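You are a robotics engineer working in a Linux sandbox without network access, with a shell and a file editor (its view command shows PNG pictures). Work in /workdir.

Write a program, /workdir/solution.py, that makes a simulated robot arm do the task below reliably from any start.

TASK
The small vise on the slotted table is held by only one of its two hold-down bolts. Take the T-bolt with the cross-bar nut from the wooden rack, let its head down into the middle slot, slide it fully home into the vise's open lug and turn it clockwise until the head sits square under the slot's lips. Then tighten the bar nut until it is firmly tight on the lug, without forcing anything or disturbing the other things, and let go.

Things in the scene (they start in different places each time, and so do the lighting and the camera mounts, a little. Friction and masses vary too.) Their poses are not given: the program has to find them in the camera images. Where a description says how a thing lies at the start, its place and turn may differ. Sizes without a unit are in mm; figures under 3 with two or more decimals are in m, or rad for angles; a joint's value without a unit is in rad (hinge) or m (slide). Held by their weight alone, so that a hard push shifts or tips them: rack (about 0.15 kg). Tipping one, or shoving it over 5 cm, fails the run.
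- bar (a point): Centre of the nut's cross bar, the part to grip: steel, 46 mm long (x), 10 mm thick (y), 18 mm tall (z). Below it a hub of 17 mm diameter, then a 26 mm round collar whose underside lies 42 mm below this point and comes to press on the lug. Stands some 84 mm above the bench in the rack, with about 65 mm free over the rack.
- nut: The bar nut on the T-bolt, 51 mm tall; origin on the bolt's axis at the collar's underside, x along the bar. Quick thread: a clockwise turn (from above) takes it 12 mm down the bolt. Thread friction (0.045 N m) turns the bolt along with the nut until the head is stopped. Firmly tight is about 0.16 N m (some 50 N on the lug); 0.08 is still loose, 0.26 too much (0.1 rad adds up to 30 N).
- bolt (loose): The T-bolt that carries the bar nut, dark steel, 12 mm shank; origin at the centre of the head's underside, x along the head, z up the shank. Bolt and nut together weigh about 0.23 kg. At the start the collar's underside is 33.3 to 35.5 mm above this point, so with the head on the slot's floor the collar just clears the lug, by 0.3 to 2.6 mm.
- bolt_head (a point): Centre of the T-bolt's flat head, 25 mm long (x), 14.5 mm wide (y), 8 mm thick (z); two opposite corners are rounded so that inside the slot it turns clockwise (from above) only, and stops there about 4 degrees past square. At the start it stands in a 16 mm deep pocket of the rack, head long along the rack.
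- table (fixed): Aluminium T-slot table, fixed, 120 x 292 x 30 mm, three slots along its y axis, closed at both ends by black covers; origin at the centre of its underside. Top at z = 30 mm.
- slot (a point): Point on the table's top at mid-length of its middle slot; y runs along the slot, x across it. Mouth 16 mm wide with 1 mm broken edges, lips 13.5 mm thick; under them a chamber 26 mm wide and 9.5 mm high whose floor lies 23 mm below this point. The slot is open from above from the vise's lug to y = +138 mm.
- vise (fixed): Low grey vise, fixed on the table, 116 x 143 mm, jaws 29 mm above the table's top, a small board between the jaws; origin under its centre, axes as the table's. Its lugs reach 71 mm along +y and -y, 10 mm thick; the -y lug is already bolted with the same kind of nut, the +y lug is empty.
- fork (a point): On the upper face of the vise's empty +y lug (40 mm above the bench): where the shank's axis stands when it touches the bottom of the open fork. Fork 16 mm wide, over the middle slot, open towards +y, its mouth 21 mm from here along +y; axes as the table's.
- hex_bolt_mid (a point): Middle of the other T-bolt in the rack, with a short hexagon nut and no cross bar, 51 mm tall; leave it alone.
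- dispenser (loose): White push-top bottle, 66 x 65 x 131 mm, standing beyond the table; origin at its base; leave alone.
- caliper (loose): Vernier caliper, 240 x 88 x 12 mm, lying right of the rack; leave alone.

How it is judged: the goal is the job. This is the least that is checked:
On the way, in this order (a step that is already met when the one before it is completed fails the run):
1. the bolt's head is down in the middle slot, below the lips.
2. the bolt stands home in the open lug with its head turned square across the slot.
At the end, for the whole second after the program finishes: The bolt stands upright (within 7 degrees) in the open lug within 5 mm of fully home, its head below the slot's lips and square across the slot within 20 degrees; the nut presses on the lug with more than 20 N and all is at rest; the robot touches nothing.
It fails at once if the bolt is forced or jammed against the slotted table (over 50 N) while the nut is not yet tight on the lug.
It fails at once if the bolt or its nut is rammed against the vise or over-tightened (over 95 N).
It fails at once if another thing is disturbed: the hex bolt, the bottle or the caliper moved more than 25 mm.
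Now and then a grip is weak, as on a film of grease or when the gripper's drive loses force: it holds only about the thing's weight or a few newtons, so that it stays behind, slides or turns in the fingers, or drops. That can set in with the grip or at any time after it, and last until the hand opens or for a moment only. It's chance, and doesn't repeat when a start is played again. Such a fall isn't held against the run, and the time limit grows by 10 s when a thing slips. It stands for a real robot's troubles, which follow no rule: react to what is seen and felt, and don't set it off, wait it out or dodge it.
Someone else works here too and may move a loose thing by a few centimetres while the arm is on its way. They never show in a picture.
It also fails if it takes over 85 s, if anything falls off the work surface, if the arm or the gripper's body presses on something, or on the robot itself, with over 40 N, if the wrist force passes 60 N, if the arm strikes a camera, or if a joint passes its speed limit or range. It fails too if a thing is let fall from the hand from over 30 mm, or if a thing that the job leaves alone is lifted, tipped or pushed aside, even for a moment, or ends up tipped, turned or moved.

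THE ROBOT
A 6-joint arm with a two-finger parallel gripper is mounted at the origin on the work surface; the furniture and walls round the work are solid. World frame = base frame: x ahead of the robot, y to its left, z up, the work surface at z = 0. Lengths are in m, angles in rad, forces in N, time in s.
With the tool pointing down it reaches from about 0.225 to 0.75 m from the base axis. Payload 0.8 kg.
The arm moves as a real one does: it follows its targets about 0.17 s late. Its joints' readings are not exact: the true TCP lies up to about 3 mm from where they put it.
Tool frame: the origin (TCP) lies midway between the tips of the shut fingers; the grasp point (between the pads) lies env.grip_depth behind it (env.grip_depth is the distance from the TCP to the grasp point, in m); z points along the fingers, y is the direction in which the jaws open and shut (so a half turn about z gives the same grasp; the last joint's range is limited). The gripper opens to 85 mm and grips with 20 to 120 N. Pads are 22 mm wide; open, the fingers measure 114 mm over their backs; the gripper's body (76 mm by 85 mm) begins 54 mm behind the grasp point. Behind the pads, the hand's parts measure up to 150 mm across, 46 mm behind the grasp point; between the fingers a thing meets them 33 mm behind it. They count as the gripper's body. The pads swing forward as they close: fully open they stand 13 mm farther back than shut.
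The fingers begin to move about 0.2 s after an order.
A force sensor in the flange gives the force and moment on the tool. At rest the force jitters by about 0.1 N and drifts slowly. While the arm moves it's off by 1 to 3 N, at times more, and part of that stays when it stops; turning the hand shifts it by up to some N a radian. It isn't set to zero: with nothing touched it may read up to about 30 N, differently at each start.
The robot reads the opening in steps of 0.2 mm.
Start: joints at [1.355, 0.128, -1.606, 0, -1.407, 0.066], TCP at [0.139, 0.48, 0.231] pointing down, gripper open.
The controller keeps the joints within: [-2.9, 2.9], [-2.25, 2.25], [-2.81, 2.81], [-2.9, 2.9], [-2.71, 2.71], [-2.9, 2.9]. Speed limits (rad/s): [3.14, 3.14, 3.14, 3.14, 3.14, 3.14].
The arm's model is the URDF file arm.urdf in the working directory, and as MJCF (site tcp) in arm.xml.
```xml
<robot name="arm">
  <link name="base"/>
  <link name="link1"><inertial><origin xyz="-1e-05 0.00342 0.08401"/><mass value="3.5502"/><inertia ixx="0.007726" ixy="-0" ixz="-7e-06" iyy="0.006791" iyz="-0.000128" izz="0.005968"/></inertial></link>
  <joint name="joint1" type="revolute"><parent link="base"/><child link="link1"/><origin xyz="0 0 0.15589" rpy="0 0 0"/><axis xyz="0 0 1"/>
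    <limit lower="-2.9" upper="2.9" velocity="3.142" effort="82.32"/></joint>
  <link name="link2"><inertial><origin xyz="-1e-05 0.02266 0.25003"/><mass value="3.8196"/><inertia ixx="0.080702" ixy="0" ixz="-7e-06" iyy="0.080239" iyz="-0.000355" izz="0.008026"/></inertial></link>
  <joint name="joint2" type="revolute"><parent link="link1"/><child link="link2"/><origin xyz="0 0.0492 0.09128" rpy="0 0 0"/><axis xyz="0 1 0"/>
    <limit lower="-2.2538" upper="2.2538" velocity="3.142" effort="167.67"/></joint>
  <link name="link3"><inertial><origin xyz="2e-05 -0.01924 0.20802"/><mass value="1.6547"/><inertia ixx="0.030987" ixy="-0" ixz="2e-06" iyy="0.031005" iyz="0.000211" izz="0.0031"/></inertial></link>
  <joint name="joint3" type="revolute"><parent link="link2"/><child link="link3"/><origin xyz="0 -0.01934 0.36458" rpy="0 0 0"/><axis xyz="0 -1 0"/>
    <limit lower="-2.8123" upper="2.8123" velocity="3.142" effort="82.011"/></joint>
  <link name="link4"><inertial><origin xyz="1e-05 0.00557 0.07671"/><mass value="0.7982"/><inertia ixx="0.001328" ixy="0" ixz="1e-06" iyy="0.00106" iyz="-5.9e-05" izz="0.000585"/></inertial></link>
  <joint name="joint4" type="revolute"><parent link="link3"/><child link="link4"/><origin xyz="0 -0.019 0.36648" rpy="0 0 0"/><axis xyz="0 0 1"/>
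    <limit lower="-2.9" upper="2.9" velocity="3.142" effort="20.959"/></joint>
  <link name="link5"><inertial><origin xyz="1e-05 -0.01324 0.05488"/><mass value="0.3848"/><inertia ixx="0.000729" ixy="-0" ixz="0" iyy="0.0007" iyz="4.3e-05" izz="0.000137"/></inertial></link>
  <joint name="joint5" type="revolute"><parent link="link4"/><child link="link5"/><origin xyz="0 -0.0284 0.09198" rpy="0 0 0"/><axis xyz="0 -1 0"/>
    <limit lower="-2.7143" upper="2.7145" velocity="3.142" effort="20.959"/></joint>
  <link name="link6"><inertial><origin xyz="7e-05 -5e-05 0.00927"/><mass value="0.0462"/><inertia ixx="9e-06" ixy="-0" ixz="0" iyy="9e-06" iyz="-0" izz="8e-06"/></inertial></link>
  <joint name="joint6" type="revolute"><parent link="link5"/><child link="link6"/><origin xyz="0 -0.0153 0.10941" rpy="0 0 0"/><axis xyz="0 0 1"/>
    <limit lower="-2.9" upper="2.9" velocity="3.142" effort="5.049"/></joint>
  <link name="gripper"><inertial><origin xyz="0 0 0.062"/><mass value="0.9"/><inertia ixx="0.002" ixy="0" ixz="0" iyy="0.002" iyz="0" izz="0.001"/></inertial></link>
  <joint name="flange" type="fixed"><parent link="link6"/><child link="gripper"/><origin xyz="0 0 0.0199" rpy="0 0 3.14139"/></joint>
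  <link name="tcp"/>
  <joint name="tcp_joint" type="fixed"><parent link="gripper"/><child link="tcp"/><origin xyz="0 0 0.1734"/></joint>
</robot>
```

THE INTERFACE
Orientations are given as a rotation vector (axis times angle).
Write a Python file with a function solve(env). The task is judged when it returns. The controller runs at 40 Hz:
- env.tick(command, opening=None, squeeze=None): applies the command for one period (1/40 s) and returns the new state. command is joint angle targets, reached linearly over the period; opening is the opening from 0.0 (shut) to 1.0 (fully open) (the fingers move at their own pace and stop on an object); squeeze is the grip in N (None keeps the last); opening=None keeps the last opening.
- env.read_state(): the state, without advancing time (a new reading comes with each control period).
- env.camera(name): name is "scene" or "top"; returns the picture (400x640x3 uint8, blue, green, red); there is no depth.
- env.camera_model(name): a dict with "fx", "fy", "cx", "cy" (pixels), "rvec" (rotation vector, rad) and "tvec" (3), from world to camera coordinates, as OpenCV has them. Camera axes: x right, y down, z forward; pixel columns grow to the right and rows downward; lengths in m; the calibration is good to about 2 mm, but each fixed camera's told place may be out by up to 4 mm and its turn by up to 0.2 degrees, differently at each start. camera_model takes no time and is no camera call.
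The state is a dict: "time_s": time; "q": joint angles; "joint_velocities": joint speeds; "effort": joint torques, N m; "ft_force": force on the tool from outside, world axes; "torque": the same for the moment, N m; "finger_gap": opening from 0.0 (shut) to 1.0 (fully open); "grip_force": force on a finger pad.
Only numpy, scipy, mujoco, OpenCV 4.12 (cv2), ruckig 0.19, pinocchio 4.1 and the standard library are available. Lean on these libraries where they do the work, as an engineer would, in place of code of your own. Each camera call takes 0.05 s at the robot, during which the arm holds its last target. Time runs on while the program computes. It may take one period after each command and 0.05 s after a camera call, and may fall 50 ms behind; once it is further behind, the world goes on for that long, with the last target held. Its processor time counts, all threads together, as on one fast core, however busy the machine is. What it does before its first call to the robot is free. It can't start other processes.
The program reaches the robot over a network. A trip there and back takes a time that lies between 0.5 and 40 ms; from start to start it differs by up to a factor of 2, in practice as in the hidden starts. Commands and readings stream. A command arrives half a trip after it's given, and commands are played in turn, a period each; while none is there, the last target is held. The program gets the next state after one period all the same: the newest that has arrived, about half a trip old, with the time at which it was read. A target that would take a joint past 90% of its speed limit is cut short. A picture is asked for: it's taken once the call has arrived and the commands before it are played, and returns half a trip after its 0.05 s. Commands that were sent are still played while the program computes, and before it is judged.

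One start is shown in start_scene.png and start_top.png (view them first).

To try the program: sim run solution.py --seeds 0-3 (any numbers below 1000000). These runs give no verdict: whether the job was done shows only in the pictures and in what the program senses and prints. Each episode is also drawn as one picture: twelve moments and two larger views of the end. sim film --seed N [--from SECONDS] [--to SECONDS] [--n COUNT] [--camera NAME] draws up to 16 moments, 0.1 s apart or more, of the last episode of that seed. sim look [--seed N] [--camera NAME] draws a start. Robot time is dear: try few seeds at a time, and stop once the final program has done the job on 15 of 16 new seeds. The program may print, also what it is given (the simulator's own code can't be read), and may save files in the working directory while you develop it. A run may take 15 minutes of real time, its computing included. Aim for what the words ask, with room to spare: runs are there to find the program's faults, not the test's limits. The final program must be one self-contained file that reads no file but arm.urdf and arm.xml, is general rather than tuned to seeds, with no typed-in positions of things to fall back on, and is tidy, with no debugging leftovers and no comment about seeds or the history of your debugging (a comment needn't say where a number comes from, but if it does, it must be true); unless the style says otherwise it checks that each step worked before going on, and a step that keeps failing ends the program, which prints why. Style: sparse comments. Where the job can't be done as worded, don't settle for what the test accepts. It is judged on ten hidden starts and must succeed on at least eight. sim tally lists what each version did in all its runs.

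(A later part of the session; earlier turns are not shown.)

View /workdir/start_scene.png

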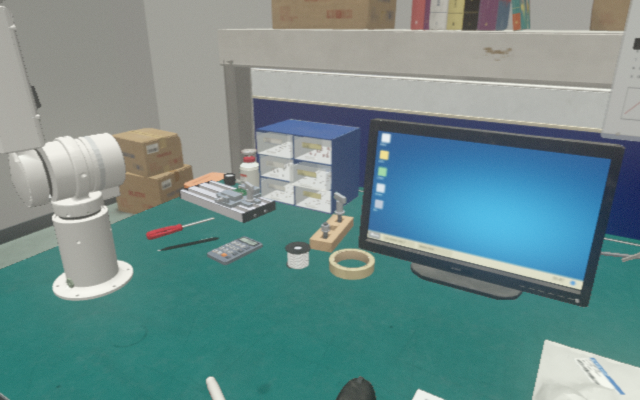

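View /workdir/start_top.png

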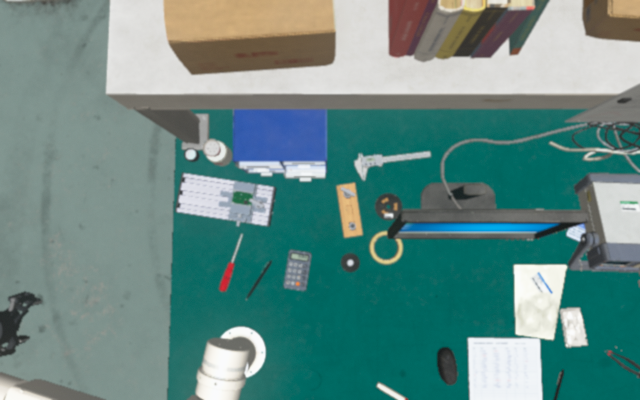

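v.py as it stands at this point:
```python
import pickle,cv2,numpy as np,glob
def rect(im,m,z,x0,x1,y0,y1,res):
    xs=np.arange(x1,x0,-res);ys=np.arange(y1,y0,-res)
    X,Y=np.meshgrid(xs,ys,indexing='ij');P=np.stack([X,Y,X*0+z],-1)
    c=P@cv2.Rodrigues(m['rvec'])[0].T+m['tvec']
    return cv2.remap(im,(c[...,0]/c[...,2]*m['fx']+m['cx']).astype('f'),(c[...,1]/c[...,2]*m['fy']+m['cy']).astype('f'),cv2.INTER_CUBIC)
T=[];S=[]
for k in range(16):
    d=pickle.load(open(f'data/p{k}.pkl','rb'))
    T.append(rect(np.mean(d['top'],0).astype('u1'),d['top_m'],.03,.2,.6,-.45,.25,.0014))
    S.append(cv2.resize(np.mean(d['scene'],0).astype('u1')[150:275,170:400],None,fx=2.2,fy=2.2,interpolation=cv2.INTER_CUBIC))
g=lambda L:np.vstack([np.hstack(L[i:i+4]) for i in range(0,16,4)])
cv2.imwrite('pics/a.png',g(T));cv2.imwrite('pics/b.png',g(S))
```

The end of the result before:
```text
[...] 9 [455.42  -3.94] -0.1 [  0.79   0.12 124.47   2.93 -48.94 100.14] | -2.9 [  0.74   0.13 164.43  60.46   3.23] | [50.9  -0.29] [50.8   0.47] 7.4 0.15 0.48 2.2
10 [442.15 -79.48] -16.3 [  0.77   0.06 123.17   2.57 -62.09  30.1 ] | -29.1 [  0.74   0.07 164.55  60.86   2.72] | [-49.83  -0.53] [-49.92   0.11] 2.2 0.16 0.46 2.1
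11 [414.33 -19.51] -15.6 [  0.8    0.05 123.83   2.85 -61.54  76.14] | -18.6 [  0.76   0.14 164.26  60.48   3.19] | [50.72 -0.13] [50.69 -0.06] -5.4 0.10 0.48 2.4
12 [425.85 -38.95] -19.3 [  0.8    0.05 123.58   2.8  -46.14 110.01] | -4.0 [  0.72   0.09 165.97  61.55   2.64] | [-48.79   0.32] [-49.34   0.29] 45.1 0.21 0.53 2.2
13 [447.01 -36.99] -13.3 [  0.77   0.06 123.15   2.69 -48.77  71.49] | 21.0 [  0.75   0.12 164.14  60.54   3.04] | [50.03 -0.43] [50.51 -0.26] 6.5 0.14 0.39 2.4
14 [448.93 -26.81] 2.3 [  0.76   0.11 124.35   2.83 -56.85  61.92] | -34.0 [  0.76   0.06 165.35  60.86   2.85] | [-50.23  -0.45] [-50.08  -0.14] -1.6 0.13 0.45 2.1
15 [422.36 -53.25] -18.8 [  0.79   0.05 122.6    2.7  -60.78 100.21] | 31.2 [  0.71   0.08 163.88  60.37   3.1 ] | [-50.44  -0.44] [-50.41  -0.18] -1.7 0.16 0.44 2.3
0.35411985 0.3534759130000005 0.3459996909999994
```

```bash
cd /workdir; cat > armlib.py <<'E'
import mujoco
from scipy.spatial.transform import Rotation
DT=1/40
def down(yaw):
    c, s = np.cos(yaw), np.sin(yaw)
    return np.array([[c, s, 0], [s, -c, 0], [0, 0, -1.0]])
class Arm:
    def __init__(self, env):
        self.env=env
        self.m=mujoco.MjModel.from_xml_path("arm.xml"); self.d=mujoco.MjData(self.m)
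        self.s=env.read_state(); self.q=np.array(self.s["q"]); self.p,R=self.fk(self.q); self.yaw=np.arctan2(R[1,0],R[0,0])
        self.log=[]; self.tag=''
    def fk(self,q):
        self.d.qpos[:]=q; mujoco.mj_kinematics(self.m,self.d)
        return self.d.site_xpos[0].copy(), self.d.site_xmat[0].reshape(3,3).copy()
    def ik(self,p,R,q):
        q=q.copy(); J=np.zeros((6,6))
        for _ in range(20):
            p0,R0=self.fk(q); e=np.r_[p-p0,cv2.Rodrigues(R@R0.T)[0].ravel()]
            if np.abs(e).max()<2e-5: break
            mujoco.mj_comPos(self.m,self.d); mujoco.mj_jacSite(self.m,self.d,J[:3],J[3:],0)
            q+=np.linalg.solve(J,e)
        return q
    def step(self,p=None,yaw=None,**k):
        if p is not None: self.p=np.array(p,float)
        if yaw is not None: self.yaw=yaw
        self.q=self.ik(self.p,down(self.yaw),self.q)
        s=self.s=self.env.tick(self.q,**k); self.tcp,R=self.fk(s['q'])
        self.log.append((self.tag,np.r_[s['time_s'],self.p,self.yaw,self.tcp,np.arctan2(R[1,0],R[0,0]),s['ft_force'],s['torque'],s['finger_gap']*85,s['grip_force'],s['effort'],s['q']]))
    def wait(self,t,**k):
        for _ in range(round(t/DT)): self.step(**k)
    def move(self,p,yaw,T):
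        p0,y0=self.p.copy(),self.yaw; n=round(T/DT)
        for i in range(1,n+1):
            u=i/n; u=u**3*(10-15*u+6*u*u); self.step(p0+u*(np.array(p)-p0),y0+u*(yaw-y0))
    def touch(self,d,v,dist,F):
        self.wait(.4); f0=self.s['ft_force'].copy(); d=np.array(d)
        for i in range(round(dist/v/DT)):
            self.step(self.p+d*v*DT)
            if -(self.s['ft_force']-f0)@d>F: return True
E
cat > e1_.py <<'E'
def solve(env):
    import pickle
    a=Arm(env); print(a.yaw)
    v=View(np.mean([env.camera('top') for _ in range(2)],0).astype('f'),env.camera_model('top'))
    c,y,_=find_table(v); ex,ey=unit(y),unit(y+np.pi/2)
    rc,ry,j=find_rack(v)
    b=min([fit_bar(v,rc+s*POCKET*unit(ry),BAR_Z) for s in(1,-1)],key=lambda a:a[2])
    ims={}
    def snap(n): ims[n]=(env.camera('scene'),env.camera('top'))
    P=lambda x,yy,z:np.r_[c+x*ex+yy*ey,z]
    h=a.yaw+wrap(y-a.yaw); print(h,y)
    a.tag='go';a.step(opening=0,squeeze=40); a.move(P(-.02,.11,.10),h,2); a.move(P(-.02,.11,.04),h,.8)
    a.tag='z';a.touch([0,0,-1],.005,.02,4); a.wait(.7); z=a.tcp[2]-.03; print('z',z);snap('z')
    a.tag='go';a.move(P(-.02,.11,.045),h,.4);a.move(P(-.085,.11,.045),h,.8);a.move(P(-.083,.11,.024+z),h,.5)
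    a.tag='x';a.touch([*ex,0],.006,.025,4); a.wait(.7); dx=(a.tcp[:2]-c)@ex+.071; print('x',dx);snap('x')
    a.tag='go';a.move(P(-.083,.11,.024+z),h,.4);a.move(P(-.083,.11,.045),h,.5);a.move(P(dx,.09,.045),h,.8);a.move(P(dx,.09,.034+z),h,.4)
    a.tag='y';a.touch([*-ey,0],.006,.025,4); a.wait(.7); dy=(a.tcp[:2]-c)@ey-.071-.007; print('y',dy);snap('y')
    a.tag='go';a.move(P(dx,.1,.036+z),h,.4);a.move(P(dx,.1,.14),h,.8)
    off=dx*ex+dy*ey; g=h+wrap(b[1]-h); B=b[0]+off
    a.step(opening=.4);a.move([*B,.14],g,2);a.wait(.3);snap('over')
    a.move([*B,.084-.0187+.008+z],g,1.2);a.wait(.4);snap('down')
    a.tag='close';a.wait(1.5,opening=0,squeeze=60);snap('shut')
    a.tag='lift';a.move([*B,.14],g,1.2);a.wait(.7);snap('lift')
    a.tag='spin';a.move([*B,.14],g+1,1.2);a.wait(.7);a.move([*B,.14],g,1.2);a.wait(.7)
    pickle.dump((a.log,ims,env.camera_model('scene'),env.camera_model('top')),open('data/e1.pkl','wb'))
E
cat vis.py armlib.py e1_.py > e1.py; sim run e1.py --seeds 1-1
cat > pl.py <<'E'
import pickle,sys,numpy as np,cv2
def plot(log,t0=0,t1=1e9,out='pics/a.png'):
    L=np.array([l[1] for l in log]);tags=[l[0] for l in log];k=(L[:,0]>=t0)&(L[:,0]<=t1);L=L[k];tags=[t for t,m in zip(tags,k) if m]
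    rows=[('F',L[:,9:12]-L[0,9:12]),('Mxy',L[:,12:14]-L[0,12:14]),('Mz,tau6',np.c_[L[:,14]-L[0,14],L[:,22]]),('cmd-act mm',np.clip((L[:,1:4]-L[:,5:8])*1e3,-4,4)),('pos',(L[:,5:8]-L[-1,5:8])*1e3),('q6',L[:,28:29]),('gap,grip',L[:,15:17])]
    W,H=1800,200;im=np.full((H*len(rows),W,3),255,'u1');X=80+(L[:,0]-L[0,0])/(L[-1,0]-L[0,0])*(W-90)
    for r,(n,Y) in enumerate(rows):
        lo,hi=Y.min(),Y.max()+1e-9;f=lambda y:r*H+H-10-(y-lo)/(hi-lo)*(H-30)
        for y in np.linspace(lo,hi,5):cv2.line(im,(80,int(f(y))),(W,int(f(y))),(225,)*3);cv2.putText(im,'%.3g'%y,(2,int(f(y))+4),0,.45,(0,0,0))
        for j in range(Y.shape[1]):cv2.polylines(im,[np.c_[X,f(Y[:,j])].astype('i')],False,[(0,0,220),(0,150,0),(220,0,0)][j],1,cv2.LINE_AA)
        cv2.putText(im,n,(90,r*H+32),0,.55,(0,0,0))
    for i in range(len(L)):
        if i==0 or tags[i]!=tags[i-1]:cv2.line(im,(int(X[i]),0),(int(X[i]),len(im)),(170,)*3);cv2.putText(im,'%s %.1f'%(tags[i],L[i,0]),(int(X[i]),12+(i%3)*200),0,.42,(0,0,0))
    cv2.imwrite(out,im)
if __name__=='__main__':
    plot(pickle.load(open(sys.argv[1],'rb'))[0],*map(float,sys.argv[2:4]),*sys.argv[4:])
E
python pl.py data/e1.pkl; python -c "
import pickle,cv2,numpy as np
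ims=pickle.load(open('data/e1.pkl','rb'))[1]
L=[cv2.resize(v[0][110:270,170:400],None,fx=2.2,fy=2.2,interpolation=2) for v in ims.values()]+[cv2.resize(ims['over'][1][110:270,170:400],None,fx=2.2,fy=2.2,interpolation=2)]
cv2.imwrite('pics/b.png',np.vstack([np.hstack(L[:4]),np.hstack(L[4:])]))"
```

View /workdir/pics/a.png

View /workdir/pics/b.png

```text
seed 1: ran (32.62 s, 0.17 s of it while the program computed)
  peaks (forces smoothed over 0.04 s; joint_speed as a share of its limit): {'wrist_N': 11.7, 'joint_speed': 0.46}
  printed:
    1.2889769417932244
    0.07556055536257356 0.07556055536257356
    z -0.0010807344253841444
    x 0.00010267809117746329
    y -0.005026209313200366
seed 1 drawn, picture: /workdir/pics/film_17_1.png
1 run
```

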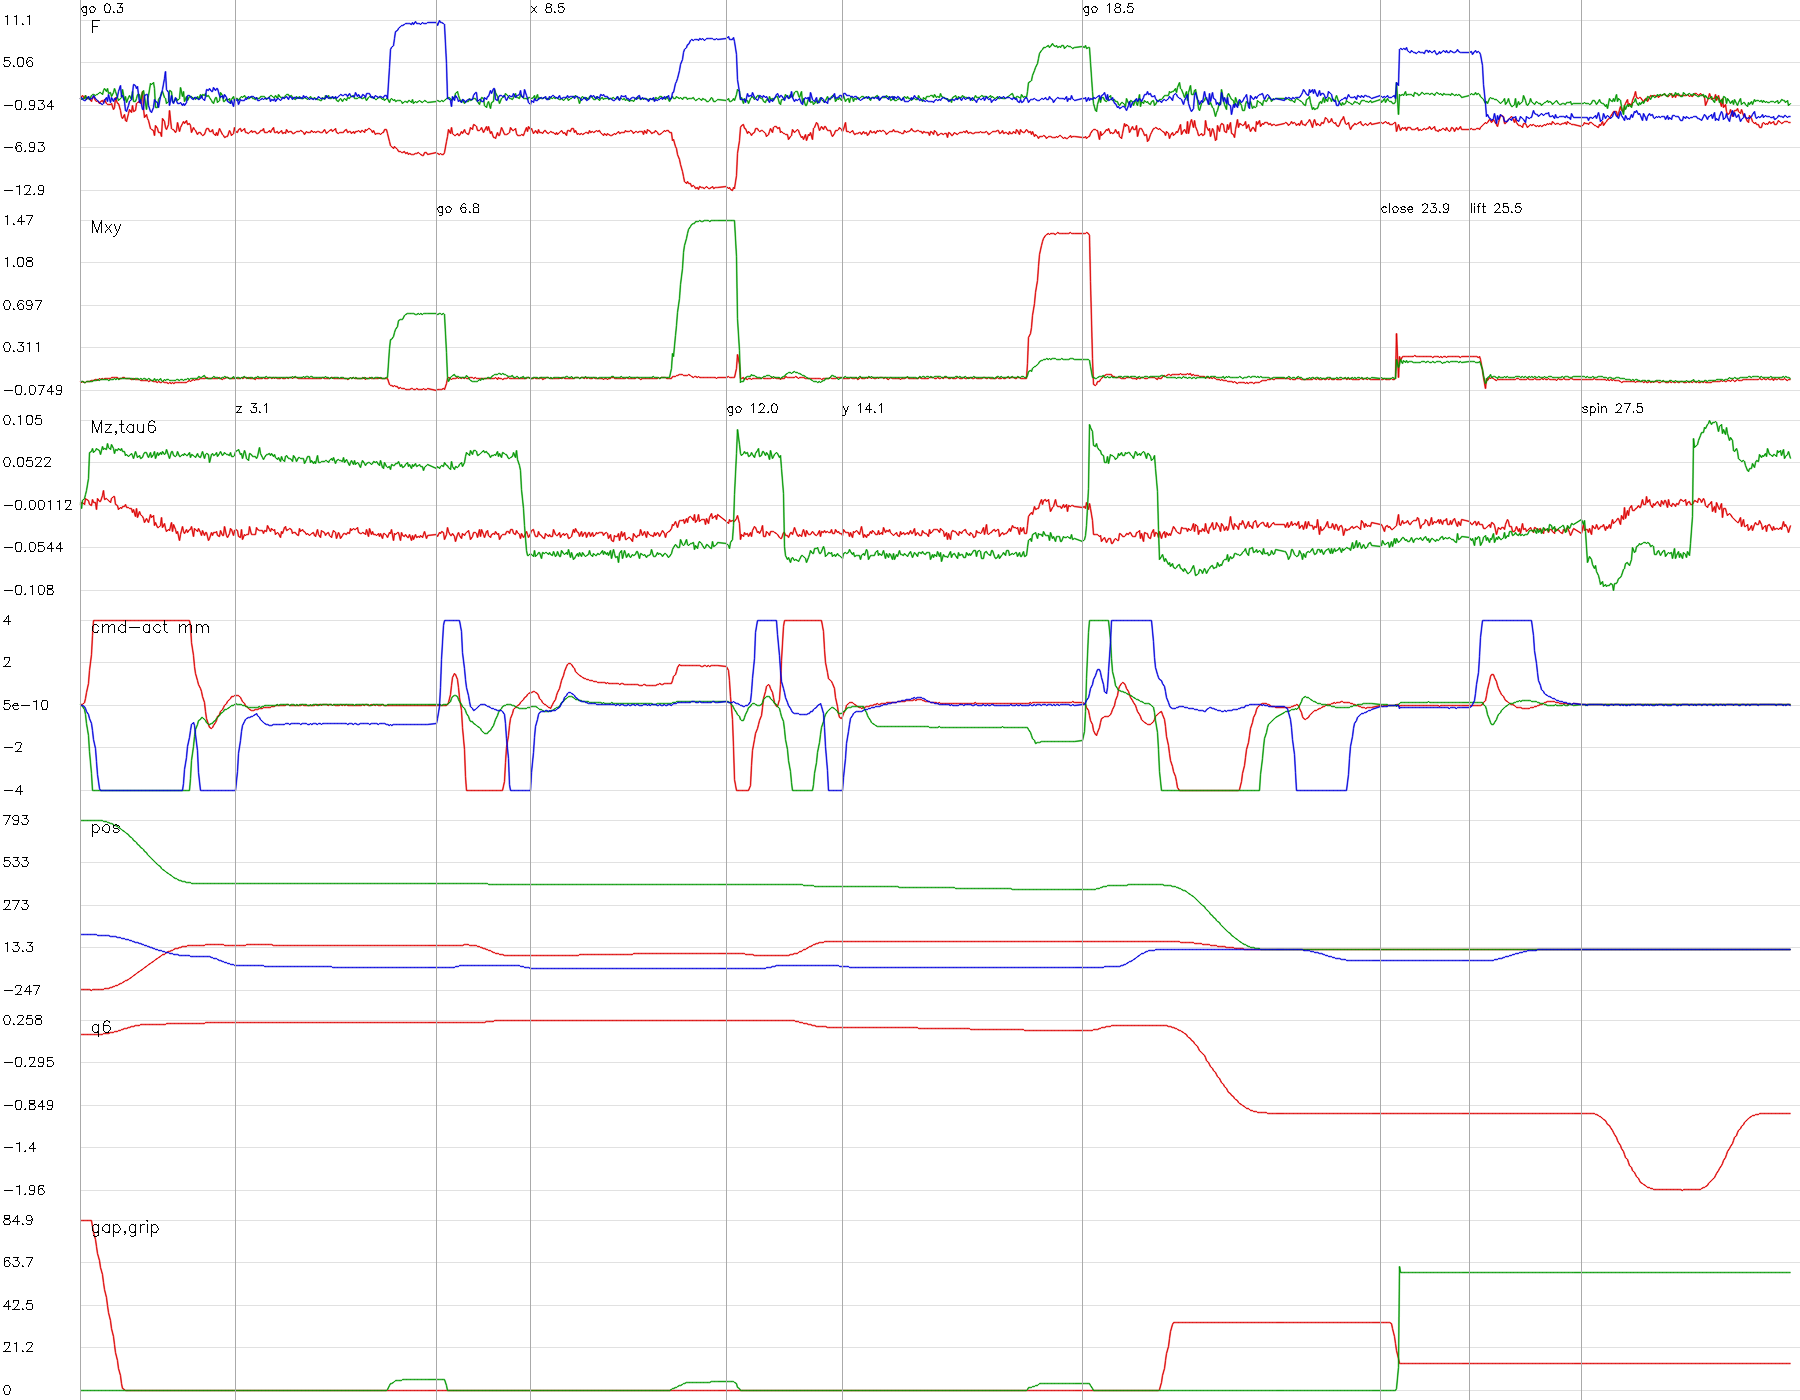

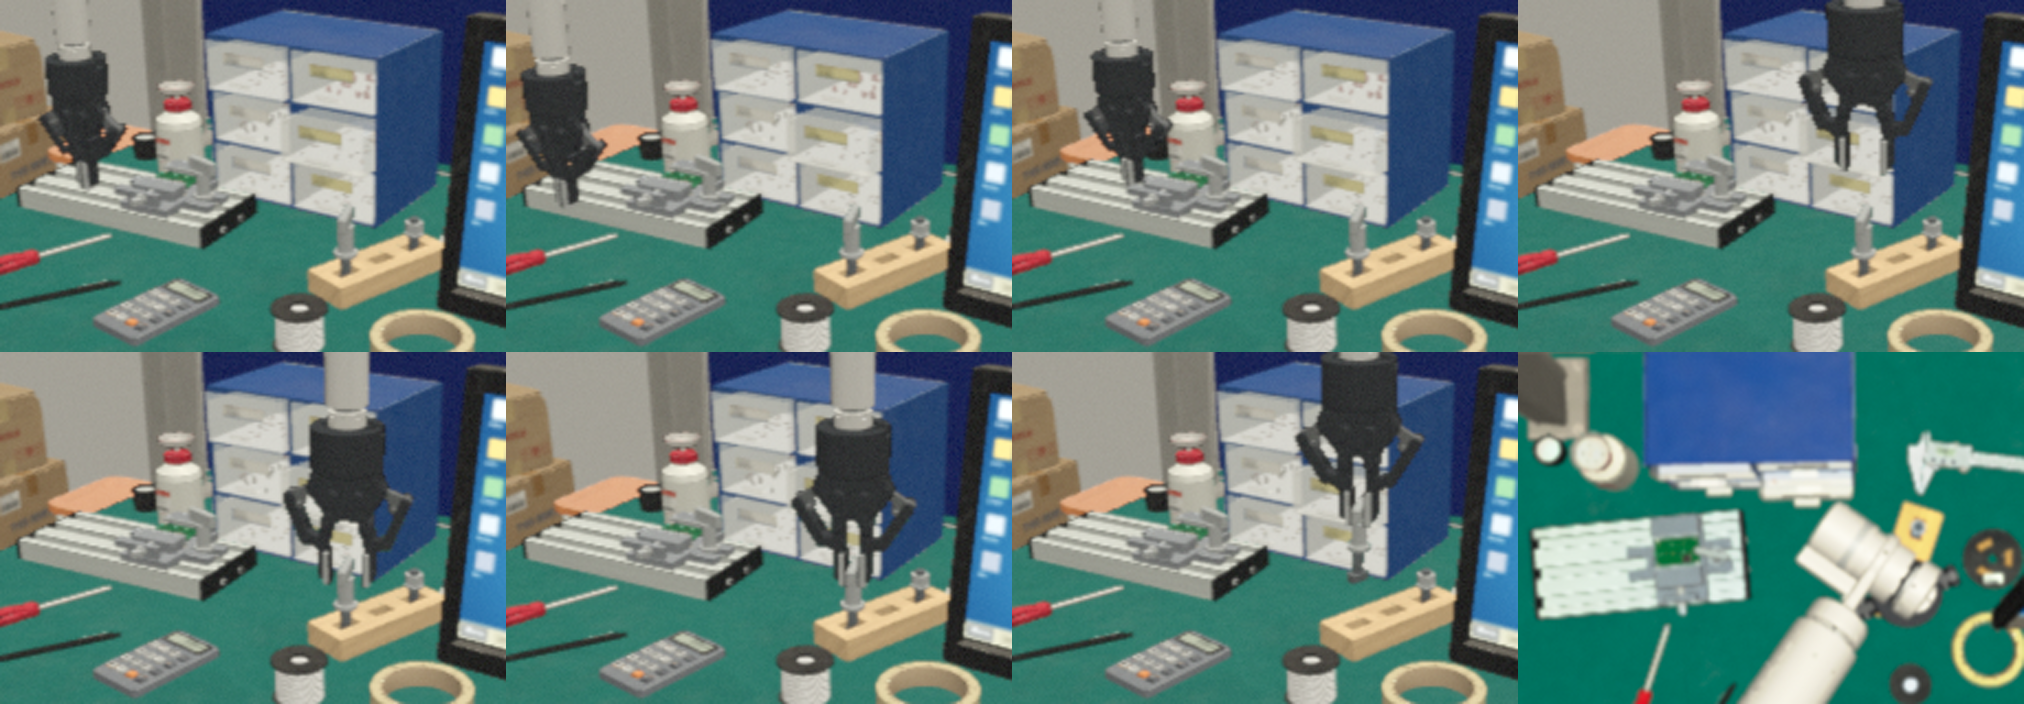

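```bash
cd /workdir; python -c "
import pickle,numpy as np
np.set_printoptions(precision=3,suppress=True,linewidth=220)
log=pickle.load(open('data/e1.pkl','rb'))[0];L=np.array([l[1] for l in log]);T=np.array([l[0] for l in log])
for tag in 'zxy':
    A=L[T==tag];print(tag)
    for r in A[-44:-14:2]:print(r[0],(r[1:4]-A[-44,5:8])*1e3,(r[5:8]-A[-44,5:8])*1e3,r[9:12]-A[-50,9:12],r[12:15]-A[-50,12:15],r[16])
A=L[T=='close']
for r in A[:22]:print(r[0],r[9:12]-A[0,9:12],r[12:15]-A[0,12:15],r[15:17])
print(L[T=='lift'][-15:,9:17].mean(0)-A[:5,9:17].mean(0),L[T=='lift'][-15:,9:17].std(0))
"
```

View /workdir/pics/film_17_1.png

```text
z
5.5417 [-0.002  0.012 -0.88 ] [0. 0. 0.] [0.618 0.074 0.534] [-0.001 -0.005 -0.004] 0.0
5.5917 [-0.002  0.012 -1.13 ] [-0.003  0.019 -0.249] [0.298 0.059 0.082] [ 0.002  0.005 -0.001] 0.0
5.6417 [-0.002  0.012 -1.38 ] [-0.005 -0.    -0.489] [ 0.299 -0.031 -0.113] [-0.002  0.    -0.002] 0.0
5.6917 [-0.002  0.012 -1.63 ] [-0.013  0.001 -0.74 ] [-0.054 -0.321  0.123] [-0.003  0.004 -0.003] 0.0
5.7417 [-0.002  0.012 -1.88 ] [-0.     0.006 -0.99 ] [-0.124  0.073  0.147] [ 0.006  0.002 -0.004] 0.0
5.7917 [-0.002  0.012 -2.13 ] [-0.003  0.004 -1.245] [-0.023 -0.285 -0.03 ] [ 0.004 -0.001 -0.006] 0.0
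5.8417 [-0.002  0.012 -2.38 ] [ 0.002  0.013 -1.486] [ 0.443 -0.416  0.234] [-0.     0.003 -0.   ] 0.0
5.8917 [-0.002  0.012 -2.63 ] [ 0.013  0.005 -1.729] [-0.184 -0.094 -0.148] [ 0.002  0.01  -0.005] 0.0032734345631979522
5.9417 [-0.002  0.012 -2.755] [ 0.025 -0.011 -1.818] [-1.849 -0.28   6.838] [-0.062  0.352 -0.   ] 3.2541546650463715
5.9917 [-0.002  0.012 -2.755] [-0.002 -0.013 -1.844] [-2.284 -0.389  7.412] [-0.072  0.379 -0.008] 3.690205874154344
6.0417 [-0.002  0.012 -2.755] [ 0.005  0.    -1.843] [-2.102 -0.516  9.301] [-0.07   0.44  -0.001] 4.577129945391789
6.0917 [-0.002  0.012 -2.755] [ 0.028  0.004 -1.832] [-2.633 -0.379  9.799] [-0.087  0.528  0.001] 4.912524959072471
6.1417 [-0.002  0.012 -2.755] [ 0.02   0.005 -1.832] [-2.859 -0.528 10.138] [-0.085  0.531  0.001] 4.9776681151706725
6.1917 [-0.002  0.012 -2.755] [ 0.025  0.003 -1.83 ] [-2.726 -0.593 10.286] [-0.094  0.573 -0.004] 5.149762368528172
6.2417 [-0.002  0.012 -2.755] [ 0.023  0.009 -1.841] [-2.853 -0.722 10.513] [-0.101  0.587 -0.004] 5.181446849601343
x
10.8 [ 0.964  0.055 -0.002] [0. 0. 0.] [-0.301 -0.009 -0.084] [ 0.005 -0.007  0.003] 0.0
10.85 [ 1.263  0.078 -0.002] [0.278 0.01  0.007] [-0.232  0.255  0.102] [ 0.005 -0.002  0.004] 0.0
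10.9 [ 1.563  0.101 -0.002] [ 0.554  0.018 -0.008] [ 0.206 -0.006  0.244] [ 0.006 -0.005  0.003] 0.0
10.95 [ 1.862  0.123 -0.002] [ 0.852  0.043 -0.001] [0.144 0.225 0.136] [0.004 0.    0.002] 0.0
11.0 [ 2.161  0.146 -0.002] [ 1.137  0.063 -0.003] [-0.015 -0.446 -0.155] [-0.001 -0.004  0.005] 0.0
11.05 [ 2.46   0.169 -0.002] [ 1.285  0.062 -0.031] [-1.262  0.284  0.802] [0.021 0.217 0.015] 0.6074263177106332
11.1 [ 2.759  0.191 -0.002] [ 1.301  0.066 -0.073] [-2.074  0.012  2.041] [0.014 0.375 0.017] 1.059105361928232
11.15 [ 3.058  0.214 -0.002] [ 1.308  0.057 -0.102] [-3.224  0.117  2.801] [0.029 0.585 0.01 ] 1.6387819399824366
11.2 [ 3.208  0.225 -0.002] [ 1.34   0.066 -0.103] [-4.545  0.056  4.73 ] [0.037 0.843 0.019] 2.359019899740815
11.25 [ 3.208  0.225 -0.002] [ 1.348  0.05  -0.133] [-6.292  0.055  6.517] [0.031 1.133 0.02 ] 3.174343693535775
11.3 [ 3.208  0.225 -0.002] [ 1.347  0.053 -0.142] [-7.205  0.046  7.189] [0.026 1.256 0.021] 3.5355995781719685
11.35 [ 3.208  0.225 -0.002] [ 1.365  0.064 -0.13 ] [-7.286 -0.079  7.652] [0.033 1.344 0.023] 3.7644004868343472
11.4 [ 3.208  0.225 -0.002] [ 1.358  0.059 -0.145] [-7.649 -0.098  8.373] [0.017 1.384 0.022] 3.8914584601297975
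11.45 [ 3.208  0.225 -0.002] [ 1.363  0.046 -0.15 ] [-7.72  -0.157  8.265] [0.019 1.396 0.026] 3.9476075302809477
11.5 [ 3.208  0.225 -0.002] [ 1.371  0.055 -0.138] [-7.887 -0.126  8.257] [0.007 1.415 0.021] 3.9733711257576942
y
17.2583 [ 0.08  -1.051 -0.006] [0. 0. 0.] [-0.138 -0.154 -0.355] [-0.004 -0.002  0.007] 0.0
17.3083 [ 0.103 -1.35  -0.006] [ 0.011 -0.302 -0.005] [ 0.333  0.204 -0.533] [-0.001  0.007  0.008] 0.0
17.3583 [ 0.126 -1.649 -0.006] [ 0.048 -0.593 -0.011] [ 0.457 -0.091 -0.296] [-0.006  0.001  0.008] 0.0
17.4083 [ 0.148 -1.948 -0.006] [ 0.07  -0.908 -0.002] [-0.007  0.045 -0.651] [-0.009  0.004  0.008] 0.0
17.4583 [ 0.171 -2.247 -0.006] [ 0.1   -1.202 -0.003] [0.406 0.009 0.009] [-0.009 -0.004  0.   ] 0.0
17.5083 [ 0.194 -2.546 -0.006] [ 0.114 -1.393 -0.005] [ 0.043  2.052 -0.727] [0.366 0.057 0.022] 1.0087069496512413
17.5583 [ 0.216 -2.845 -0.006] [ 0.129 -1.414 -0.003] [-0.262  2.467 -0.303] [0.453 0.057 0.026] 1.20523949211929
17.6083 [ 0.239 -3.145 -0.006] [ 0.114 -1.467 -0.011] [-0.548  3.836 -0.185] [0.675 0.096 0.035] 1.809095456264913
17.6583 [ 0.25  -3.294 -0.006] [ 0.123 -1.516 -0.007] [-0.569  4.742 -0.505] [0.882 0.12  0.032] 2.357229832559824
17.7083 [ 0.25  -3.294 -0.006] [ 0.126 -1.547 -0.013] [-0.527  6.154 -0.47 ] [1.119 0.146 0.037] 2.9998234659433365
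17.7583 [ 0.25  -3.294 -0.006] [ 0.133 -1.561 -0.013] [-0.485  6.831 -0.234] [1.234 0.156 0.036] 3.2923114858567715
17.8083 [ 0.25  -3.294 -0.006] [ 0.129 -1.584 -0.009] [-0.578  7.006 -0.012] [1.291 0.162 0.043] 3.4313174709677696
17.8583 [ 0.25  -3.294 -0.006] [ 0.129 -1.581 -0.012] [-0.505  7.282 -0.274] [1.306 0.164 0.042] 3.477981649339199
17.9083 [ 0.25  -3.294 -0.006] [ 0.113 -1.573 -0.012] [-0.455  7.155 -0.13 ] [1.311 0.165 0.028] 3.493928164243698
17.9583 [ 0.25  -3.294 -0.006] [ 0.116 -1.579 -0.016] [-0.658  7.321 -0.703] [1.307 0.168 0.034] 3.4939835965633392
23.875 [0. 0. 0.] [0. 0. 0.] [33.889  0.   ]
23.9 [-0.006 -0.389 -0.18 ] [ 0.001  0.003 -0.   ] [33.889  0.   ]
23.925 [-0.149 -0.206 -0.241] [ 0.001 -0.003 -0.003] [33.889  0.   ]
23.95 [ 0.013  0.232 -0.186] [ 0.003 -0.003 -0.009] [33.889  0.   ]
23.975 [ 0.107 -0.398 -0.365] [-0.001  0.001 -0.003] [33.889  0.   ]
24.0 [-0.058  0.199 -0.087] [-0.001 -0.    -0.002] [33.889  0.   ]
24.025 [ 0.097 -0.027 -0.303] [ 0.001 -0.001 -0.003] [33.889  0.   ]
24.05 [-0.236 -0.261 -0.301] [ 0.002 -0.006 -0.003] [33.889  0.   ]
24.075 [-0.233 -0.203 -0.284] [ 0.003 -0.003 -0.006] [33.443  0.   ]
24.1 [-0.301 -0.474 -0.114] [ 0.     0.003 -0.006] [30.544  0.   ]
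24.125 [ 0.007 -0.432 -0.091] [ 0.001  0.001 -0.005] [26.977  0.   ]
24.15 [ 0.027 -0.285 -0.489] [ 0.007  0.001 -0.003] [23.187  0.   ]
24.175 [-1.23   2.439  1.81 ] [ 0.417  0.17  -0.001] [19.62   0.901]
24.2 [-0.305 -2.121  1.38 ] [0.015 0.096 0.012] [15.83  11.109]
24.225 [-0.608  0.816  6.397] [ 0.209  0.127 -0.   ] [13.154 61.782]
24.25 [-1.144  0.605  6.589] [ 0.17   0.173 -0.001] [13.154 58.578]
24.275 [-0.719  0.801  6.534] [0.205 0.134 0.005] [13.154 58.551]
24.3 [-0.808  0.563  6.599] [0.21  0.162 0.001] [13.154 58.552]
24.325 [-0.7    1.255  6.423] [0.204 0.14  0.003] [13.154 58.553]
24.35 [-1.041  0.623  6.767] [0.206 0.158 0.002] [13.154 58.557]
24.375 [-0.746  0.798  6.285] [0.209 0.144 0.005] [13.154 58.557]
24.4 [-0.666  0.783  6.107] [0.205 0.152 0.   ] [13.154 58.559]
[ -0.134  -0.279  -2.843  -0.001   0.01   -0.005 -20.734  58.553] [0.12  0.169 0.203 0.003 0.002 0.003 0.    0.   ]
```

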